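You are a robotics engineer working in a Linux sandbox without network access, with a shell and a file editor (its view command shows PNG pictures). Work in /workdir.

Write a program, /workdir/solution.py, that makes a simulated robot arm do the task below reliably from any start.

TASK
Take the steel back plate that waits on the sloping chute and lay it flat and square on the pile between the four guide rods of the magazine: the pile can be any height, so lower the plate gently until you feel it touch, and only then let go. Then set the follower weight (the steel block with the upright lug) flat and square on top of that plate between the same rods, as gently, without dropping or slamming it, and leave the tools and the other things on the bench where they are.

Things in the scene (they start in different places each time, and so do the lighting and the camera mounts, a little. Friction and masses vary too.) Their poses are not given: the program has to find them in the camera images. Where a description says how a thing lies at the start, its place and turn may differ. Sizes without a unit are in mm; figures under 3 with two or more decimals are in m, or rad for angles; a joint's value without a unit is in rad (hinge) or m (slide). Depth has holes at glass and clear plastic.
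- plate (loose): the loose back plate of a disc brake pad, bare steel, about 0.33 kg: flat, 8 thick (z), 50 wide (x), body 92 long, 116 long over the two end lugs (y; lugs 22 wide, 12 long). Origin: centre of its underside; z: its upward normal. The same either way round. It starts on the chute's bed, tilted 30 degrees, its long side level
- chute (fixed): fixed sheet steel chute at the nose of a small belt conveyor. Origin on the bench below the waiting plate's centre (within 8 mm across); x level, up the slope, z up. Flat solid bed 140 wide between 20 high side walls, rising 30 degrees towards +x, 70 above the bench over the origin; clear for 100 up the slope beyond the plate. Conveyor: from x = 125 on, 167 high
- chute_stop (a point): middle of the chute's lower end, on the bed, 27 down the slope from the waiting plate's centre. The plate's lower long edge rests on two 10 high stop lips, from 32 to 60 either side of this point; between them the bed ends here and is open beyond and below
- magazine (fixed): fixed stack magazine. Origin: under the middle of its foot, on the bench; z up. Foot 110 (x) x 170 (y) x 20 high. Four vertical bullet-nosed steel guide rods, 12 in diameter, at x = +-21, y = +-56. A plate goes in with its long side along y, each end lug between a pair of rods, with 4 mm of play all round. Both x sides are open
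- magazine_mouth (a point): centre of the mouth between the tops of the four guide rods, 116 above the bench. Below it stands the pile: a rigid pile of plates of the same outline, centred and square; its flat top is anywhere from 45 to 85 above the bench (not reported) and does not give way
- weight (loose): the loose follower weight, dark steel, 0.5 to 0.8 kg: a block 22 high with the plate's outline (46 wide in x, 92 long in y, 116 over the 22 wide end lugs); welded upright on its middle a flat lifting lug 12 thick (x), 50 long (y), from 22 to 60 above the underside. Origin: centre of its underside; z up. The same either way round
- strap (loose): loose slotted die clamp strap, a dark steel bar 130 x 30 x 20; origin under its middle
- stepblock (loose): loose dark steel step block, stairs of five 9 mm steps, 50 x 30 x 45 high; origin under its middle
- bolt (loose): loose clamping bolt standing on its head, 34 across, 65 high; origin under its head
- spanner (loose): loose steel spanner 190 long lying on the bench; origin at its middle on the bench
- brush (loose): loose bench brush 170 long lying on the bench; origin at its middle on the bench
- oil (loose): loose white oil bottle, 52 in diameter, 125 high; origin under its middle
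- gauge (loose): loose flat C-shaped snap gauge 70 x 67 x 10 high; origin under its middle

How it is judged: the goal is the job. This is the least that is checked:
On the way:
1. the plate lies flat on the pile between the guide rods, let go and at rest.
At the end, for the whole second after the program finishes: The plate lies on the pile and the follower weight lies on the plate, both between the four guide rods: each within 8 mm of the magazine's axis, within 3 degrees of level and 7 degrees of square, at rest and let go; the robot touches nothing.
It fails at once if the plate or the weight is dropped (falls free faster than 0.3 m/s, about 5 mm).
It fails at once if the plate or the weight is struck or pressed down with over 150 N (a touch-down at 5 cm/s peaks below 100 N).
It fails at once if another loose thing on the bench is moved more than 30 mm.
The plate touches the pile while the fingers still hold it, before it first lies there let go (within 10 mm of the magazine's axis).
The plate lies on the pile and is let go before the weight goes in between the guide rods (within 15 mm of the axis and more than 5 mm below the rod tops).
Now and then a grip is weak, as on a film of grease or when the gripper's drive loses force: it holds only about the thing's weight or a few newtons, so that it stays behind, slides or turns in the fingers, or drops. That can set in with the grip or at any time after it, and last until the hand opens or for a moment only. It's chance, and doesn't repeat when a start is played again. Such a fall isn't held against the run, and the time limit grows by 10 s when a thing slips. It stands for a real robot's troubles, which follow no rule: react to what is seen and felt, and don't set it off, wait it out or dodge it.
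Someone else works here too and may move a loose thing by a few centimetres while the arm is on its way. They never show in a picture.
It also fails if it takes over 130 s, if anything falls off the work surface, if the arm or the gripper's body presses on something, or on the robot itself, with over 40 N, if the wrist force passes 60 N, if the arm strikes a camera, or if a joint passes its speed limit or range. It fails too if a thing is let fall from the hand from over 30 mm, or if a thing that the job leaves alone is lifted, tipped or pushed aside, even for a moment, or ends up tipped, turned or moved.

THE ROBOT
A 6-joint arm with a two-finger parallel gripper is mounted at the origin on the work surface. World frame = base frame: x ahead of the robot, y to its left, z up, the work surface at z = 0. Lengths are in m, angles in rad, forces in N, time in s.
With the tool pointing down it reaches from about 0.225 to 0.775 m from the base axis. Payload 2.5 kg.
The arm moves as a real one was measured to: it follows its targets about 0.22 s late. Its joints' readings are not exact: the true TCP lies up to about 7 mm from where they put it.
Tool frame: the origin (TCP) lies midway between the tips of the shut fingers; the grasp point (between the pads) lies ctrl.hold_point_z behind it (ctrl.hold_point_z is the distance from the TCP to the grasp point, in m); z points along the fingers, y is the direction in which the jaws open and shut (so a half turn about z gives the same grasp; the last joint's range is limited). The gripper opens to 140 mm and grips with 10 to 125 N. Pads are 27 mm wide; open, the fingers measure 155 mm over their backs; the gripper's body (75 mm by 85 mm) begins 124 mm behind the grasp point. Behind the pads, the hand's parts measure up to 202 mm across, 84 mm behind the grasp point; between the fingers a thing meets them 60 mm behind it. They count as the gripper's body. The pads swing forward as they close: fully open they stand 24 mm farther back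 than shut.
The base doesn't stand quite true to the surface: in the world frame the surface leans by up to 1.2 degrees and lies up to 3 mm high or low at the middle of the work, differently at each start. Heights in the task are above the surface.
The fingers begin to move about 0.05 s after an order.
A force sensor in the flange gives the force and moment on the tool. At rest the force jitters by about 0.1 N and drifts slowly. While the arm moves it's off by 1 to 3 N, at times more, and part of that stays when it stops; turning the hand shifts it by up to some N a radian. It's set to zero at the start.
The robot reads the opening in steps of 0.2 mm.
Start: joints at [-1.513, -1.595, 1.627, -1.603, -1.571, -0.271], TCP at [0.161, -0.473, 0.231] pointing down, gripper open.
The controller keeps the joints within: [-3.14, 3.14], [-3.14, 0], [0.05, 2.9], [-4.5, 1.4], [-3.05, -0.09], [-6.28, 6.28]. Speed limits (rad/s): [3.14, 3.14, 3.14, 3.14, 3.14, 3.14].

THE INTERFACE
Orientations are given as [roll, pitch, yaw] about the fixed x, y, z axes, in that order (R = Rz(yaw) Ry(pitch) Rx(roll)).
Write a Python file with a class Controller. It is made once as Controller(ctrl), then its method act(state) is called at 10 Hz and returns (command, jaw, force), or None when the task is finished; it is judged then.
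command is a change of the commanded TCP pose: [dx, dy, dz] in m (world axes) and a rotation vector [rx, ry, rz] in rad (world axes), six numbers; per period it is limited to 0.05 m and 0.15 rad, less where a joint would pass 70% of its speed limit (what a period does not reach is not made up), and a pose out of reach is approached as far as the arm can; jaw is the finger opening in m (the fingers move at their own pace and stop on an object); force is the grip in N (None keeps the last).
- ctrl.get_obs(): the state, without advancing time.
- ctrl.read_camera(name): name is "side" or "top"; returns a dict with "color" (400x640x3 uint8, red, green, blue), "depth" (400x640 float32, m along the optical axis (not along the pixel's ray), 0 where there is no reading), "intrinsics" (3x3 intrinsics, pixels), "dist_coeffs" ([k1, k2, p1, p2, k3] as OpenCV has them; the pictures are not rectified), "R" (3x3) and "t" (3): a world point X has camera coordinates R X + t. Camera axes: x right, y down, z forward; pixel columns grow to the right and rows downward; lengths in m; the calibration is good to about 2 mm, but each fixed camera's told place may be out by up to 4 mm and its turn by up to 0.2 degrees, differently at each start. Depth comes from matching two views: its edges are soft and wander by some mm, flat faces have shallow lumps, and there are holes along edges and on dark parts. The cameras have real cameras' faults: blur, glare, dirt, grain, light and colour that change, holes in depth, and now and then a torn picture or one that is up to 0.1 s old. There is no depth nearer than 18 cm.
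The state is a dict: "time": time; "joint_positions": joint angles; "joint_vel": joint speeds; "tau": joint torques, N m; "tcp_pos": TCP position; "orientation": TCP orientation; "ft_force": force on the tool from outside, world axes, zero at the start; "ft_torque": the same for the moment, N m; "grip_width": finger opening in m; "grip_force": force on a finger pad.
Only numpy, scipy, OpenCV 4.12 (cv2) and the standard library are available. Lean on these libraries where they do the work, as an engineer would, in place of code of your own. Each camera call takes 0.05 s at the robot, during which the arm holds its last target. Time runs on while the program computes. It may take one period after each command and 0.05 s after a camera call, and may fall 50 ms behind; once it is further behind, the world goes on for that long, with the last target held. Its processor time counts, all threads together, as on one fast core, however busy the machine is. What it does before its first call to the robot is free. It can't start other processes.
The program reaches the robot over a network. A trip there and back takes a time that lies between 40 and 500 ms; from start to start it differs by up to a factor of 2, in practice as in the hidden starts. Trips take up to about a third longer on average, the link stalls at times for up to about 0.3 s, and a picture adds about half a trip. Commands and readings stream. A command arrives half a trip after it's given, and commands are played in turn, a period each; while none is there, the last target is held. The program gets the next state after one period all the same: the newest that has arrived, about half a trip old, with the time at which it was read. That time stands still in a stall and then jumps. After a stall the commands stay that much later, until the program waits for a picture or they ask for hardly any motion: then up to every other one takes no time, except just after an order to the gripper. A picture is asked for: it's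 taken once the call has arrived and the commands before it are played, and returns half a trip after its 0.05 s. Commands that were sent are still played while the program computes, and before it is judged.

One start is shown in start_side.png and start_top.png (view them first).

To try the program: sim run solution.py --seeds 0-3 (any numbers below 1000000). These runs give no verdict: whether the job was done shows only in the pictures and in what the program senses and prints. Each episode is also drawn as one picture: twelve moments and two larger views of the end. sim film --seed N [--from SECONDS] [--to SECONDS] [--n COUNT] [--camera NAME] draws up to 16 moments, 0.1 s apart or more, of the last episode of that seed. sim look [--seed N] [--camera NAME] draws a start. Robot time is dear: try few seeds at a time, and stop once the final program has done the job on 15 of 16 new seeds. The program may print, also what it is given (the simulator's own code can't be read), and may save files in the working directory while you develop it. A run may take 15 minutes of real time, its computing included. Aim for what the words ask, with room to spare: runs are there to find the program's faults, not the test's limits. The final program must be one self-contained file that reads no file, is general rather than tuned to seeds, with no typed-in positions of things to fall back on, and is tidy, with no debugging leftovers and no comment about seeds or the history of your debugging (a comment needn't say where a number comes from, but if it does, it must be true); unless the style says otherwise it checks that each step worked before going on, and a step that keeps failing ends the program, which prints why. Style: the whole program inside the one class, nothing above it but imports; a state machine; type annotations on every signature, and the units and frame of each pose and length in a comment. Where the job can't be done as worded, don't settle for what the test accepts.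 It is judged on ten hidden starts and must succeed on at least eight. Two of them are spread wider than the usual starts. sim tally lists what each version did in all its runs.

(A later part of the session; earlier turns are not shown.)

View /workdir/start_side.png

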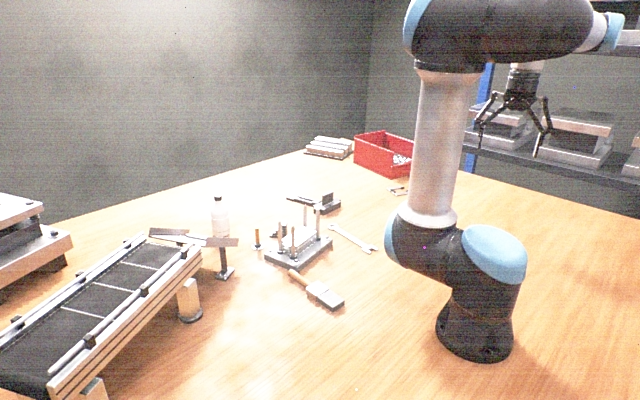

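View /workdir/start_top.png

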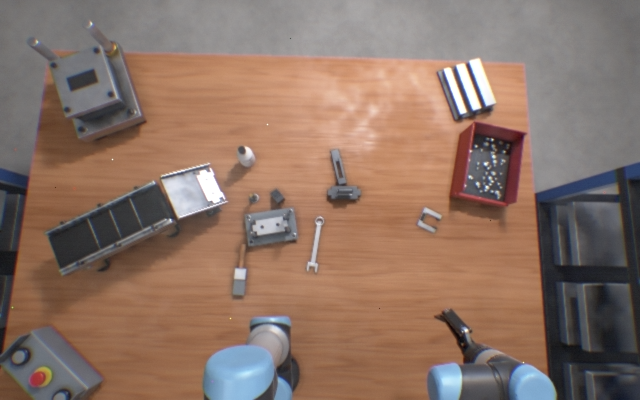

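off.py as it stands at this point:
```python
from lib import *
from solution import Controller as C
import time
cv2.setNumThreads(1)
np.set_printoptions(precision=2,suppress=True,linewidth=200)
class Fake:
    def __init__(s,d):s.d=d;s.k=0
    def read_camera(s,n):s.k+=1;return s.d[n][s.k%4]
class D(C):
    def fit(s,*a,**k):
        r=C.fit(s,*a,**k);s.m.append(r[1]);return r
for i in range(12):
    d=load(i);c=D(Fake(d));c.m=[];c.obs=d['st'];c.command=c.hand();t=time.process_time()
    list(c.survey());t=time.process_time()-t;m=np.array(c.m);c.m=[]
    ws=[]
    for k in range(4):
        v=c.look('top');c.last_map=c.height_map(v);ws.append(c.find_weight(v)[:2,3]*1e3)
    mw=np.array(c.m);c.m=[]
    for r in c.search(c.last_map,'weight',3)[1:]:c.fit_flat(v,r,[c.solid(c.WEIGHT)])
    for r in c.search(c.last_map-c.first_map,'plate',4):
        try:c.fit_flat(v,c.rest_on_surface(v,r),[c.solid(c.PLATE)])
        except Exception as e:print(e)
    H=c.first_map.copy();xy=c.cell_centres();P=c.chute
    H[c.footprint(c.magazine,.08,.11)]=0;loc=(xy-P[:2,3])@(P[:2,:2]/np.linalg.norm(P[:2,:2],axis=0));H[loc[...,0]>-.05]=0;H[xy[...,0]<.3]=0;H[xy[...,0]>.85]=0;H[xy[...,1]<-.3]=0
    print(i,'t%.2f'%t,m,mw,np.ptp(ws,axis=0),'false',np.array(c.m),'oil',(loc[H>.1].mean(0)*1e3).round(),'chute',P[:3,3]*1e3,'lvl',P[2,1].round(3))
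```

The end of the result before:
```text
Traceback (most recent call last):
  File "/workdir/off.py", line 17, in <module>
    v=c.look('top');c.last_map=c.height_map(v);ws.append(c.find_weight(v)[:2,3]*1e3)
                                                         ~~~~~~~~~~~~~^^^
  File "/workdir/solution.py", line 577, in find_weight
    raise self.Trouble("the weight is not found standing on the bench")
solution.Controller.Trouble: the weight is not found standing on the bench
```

```bash
cd /workdir; sed -i 's/^class D(C):/class D(C):\n    MIN_MATCH=1.0/' off.py; OMP_NUM_THREADS=1 python3 off.py
```

```text
0 t0.53 [1.47 1.46 1.6  1.58] [1.28 1.29 1.28 1.29] [0.04 0.16] false [1.24 1.24 1.21 1.11 1.2  1.11] oil [-213.  -72.] chute [581.64 300.91  74.12] lvl 0.016
1 t0.46 [1.43 1.43 1.58 1.56] [1.26 1.25 1.25 1.25] [0.09 0.21] false [1.24 1.28 1.2  1.11 1.29 1.08] oil [-136. -127.] chute [579.3  218.15  80.31] lvl -0.002
2 t0.45 [1.38 1.38 1.57 1.49] [1.29 1.3  1.3  1.3 ] [0.41 0.28] false [1.24 1.25 1.07 1.04 1.2  1.19] oil [-128. -137.] chute [556.42 352.05  66.49] lvl 0.013
3 t0.46 [1.34 1.34 1.61 1.61] [1.34 1.32 1.36 1.34] [0.   0.29] false [1.21 1.24 1.14 1.18 1.25 1.12] oil [-186. -304.] chute [445.09 266.51  70.06] lvl -0.019
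4 t0.45 [1.41 1.4  1.55 1.52] [1.44 1.46 1.44 1.44] [0.3  0.23] false [1.26 1.16 1.19 1.14 1.18 1.12] oil [-117.  -38.] chute [649.99 230.51  73.45] lvl -0.002
5 t0.47 [1.4  1.41 1.56 1.53] [1.38 1.4  1.39 1.41] [0.13 0.65] false [1.24 1.29 1.12 1.16 1.38 1.25] oil [ -84. -181.] chute [562.05 230.27  77.93] lvl -0.007
6 t0.50 [1.49 1.48 1.71 1.66] [1.26 1.26 1.26 1.26] [0.09 0.04] false [1.22 1.25 1.17 1.13 1.11 1.16] oil [nan nan] chute [562.59 183.54  76.18] lvl -0.008
7 t0.48 [1.48 1.48 1.54 1.52] [1.36 1.35 1.34 1.36] [0.09 0.11] false [1.22 1.23 1.19 1.21 1.12 1.25] oil [-194. -127.] chute [564.38 392.16  69.22] lvl 0.006
8 t0.47 [1.5  1.52 1.53 1.49] [1.3  1.3  1.33 1.33] [1.06 0.65] false [1.19 1.28 1.21 1.21 1.19 1.3 ] oil [-239.  -21.] chute [614.58 325.27  71.66] lvl 0.012
9 t0.47 [1.41 1.42 1.6  1.59] [1.35 1.35 1.39 1.33] [0.21 0.95] false [1.25 1.16 1.13 1.21 1.06 1.21] oil [-271.  -35.] chute [597.72 321.69  61.42] lvl 0.015
10 t0.49 [1.35 1.38 1.79 1.71] [1.19 1.2  1.23 1.19] [0.31 0.48] false [1.27 1.2  1.04 1.17 1.11 1.24] oil [ -90. -333.] chute [462.6  306.54  72.08] lvl -0.01
11 t0.48 [1.41 1.4  1.61 1.53] [1.22 1.22 1.22 1.22] [0.35 0.34] false [1.21 1.28 1.18 1.37 1.27 1.13] oil [-152.  -73.] chute [642.01 275.62  77.7 ] lvl 0.014
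/workdir/off.py:26: RuntimeWarning: Mean of empty slice.
  print(i,'t%.2f'%t,m,mw,np.ptp(ws,axis=0),'false',np.array(c.m),'oil',(loc[H>.1].mean(0)*1e3).round(),'chute',P[:3,3]*1e3,'lvl',P[2,1].round(3))
numpy/_core/_methods.py:136: RuntimeWarning: invalid value encountered in divide
  ret = um.true_divide(
```

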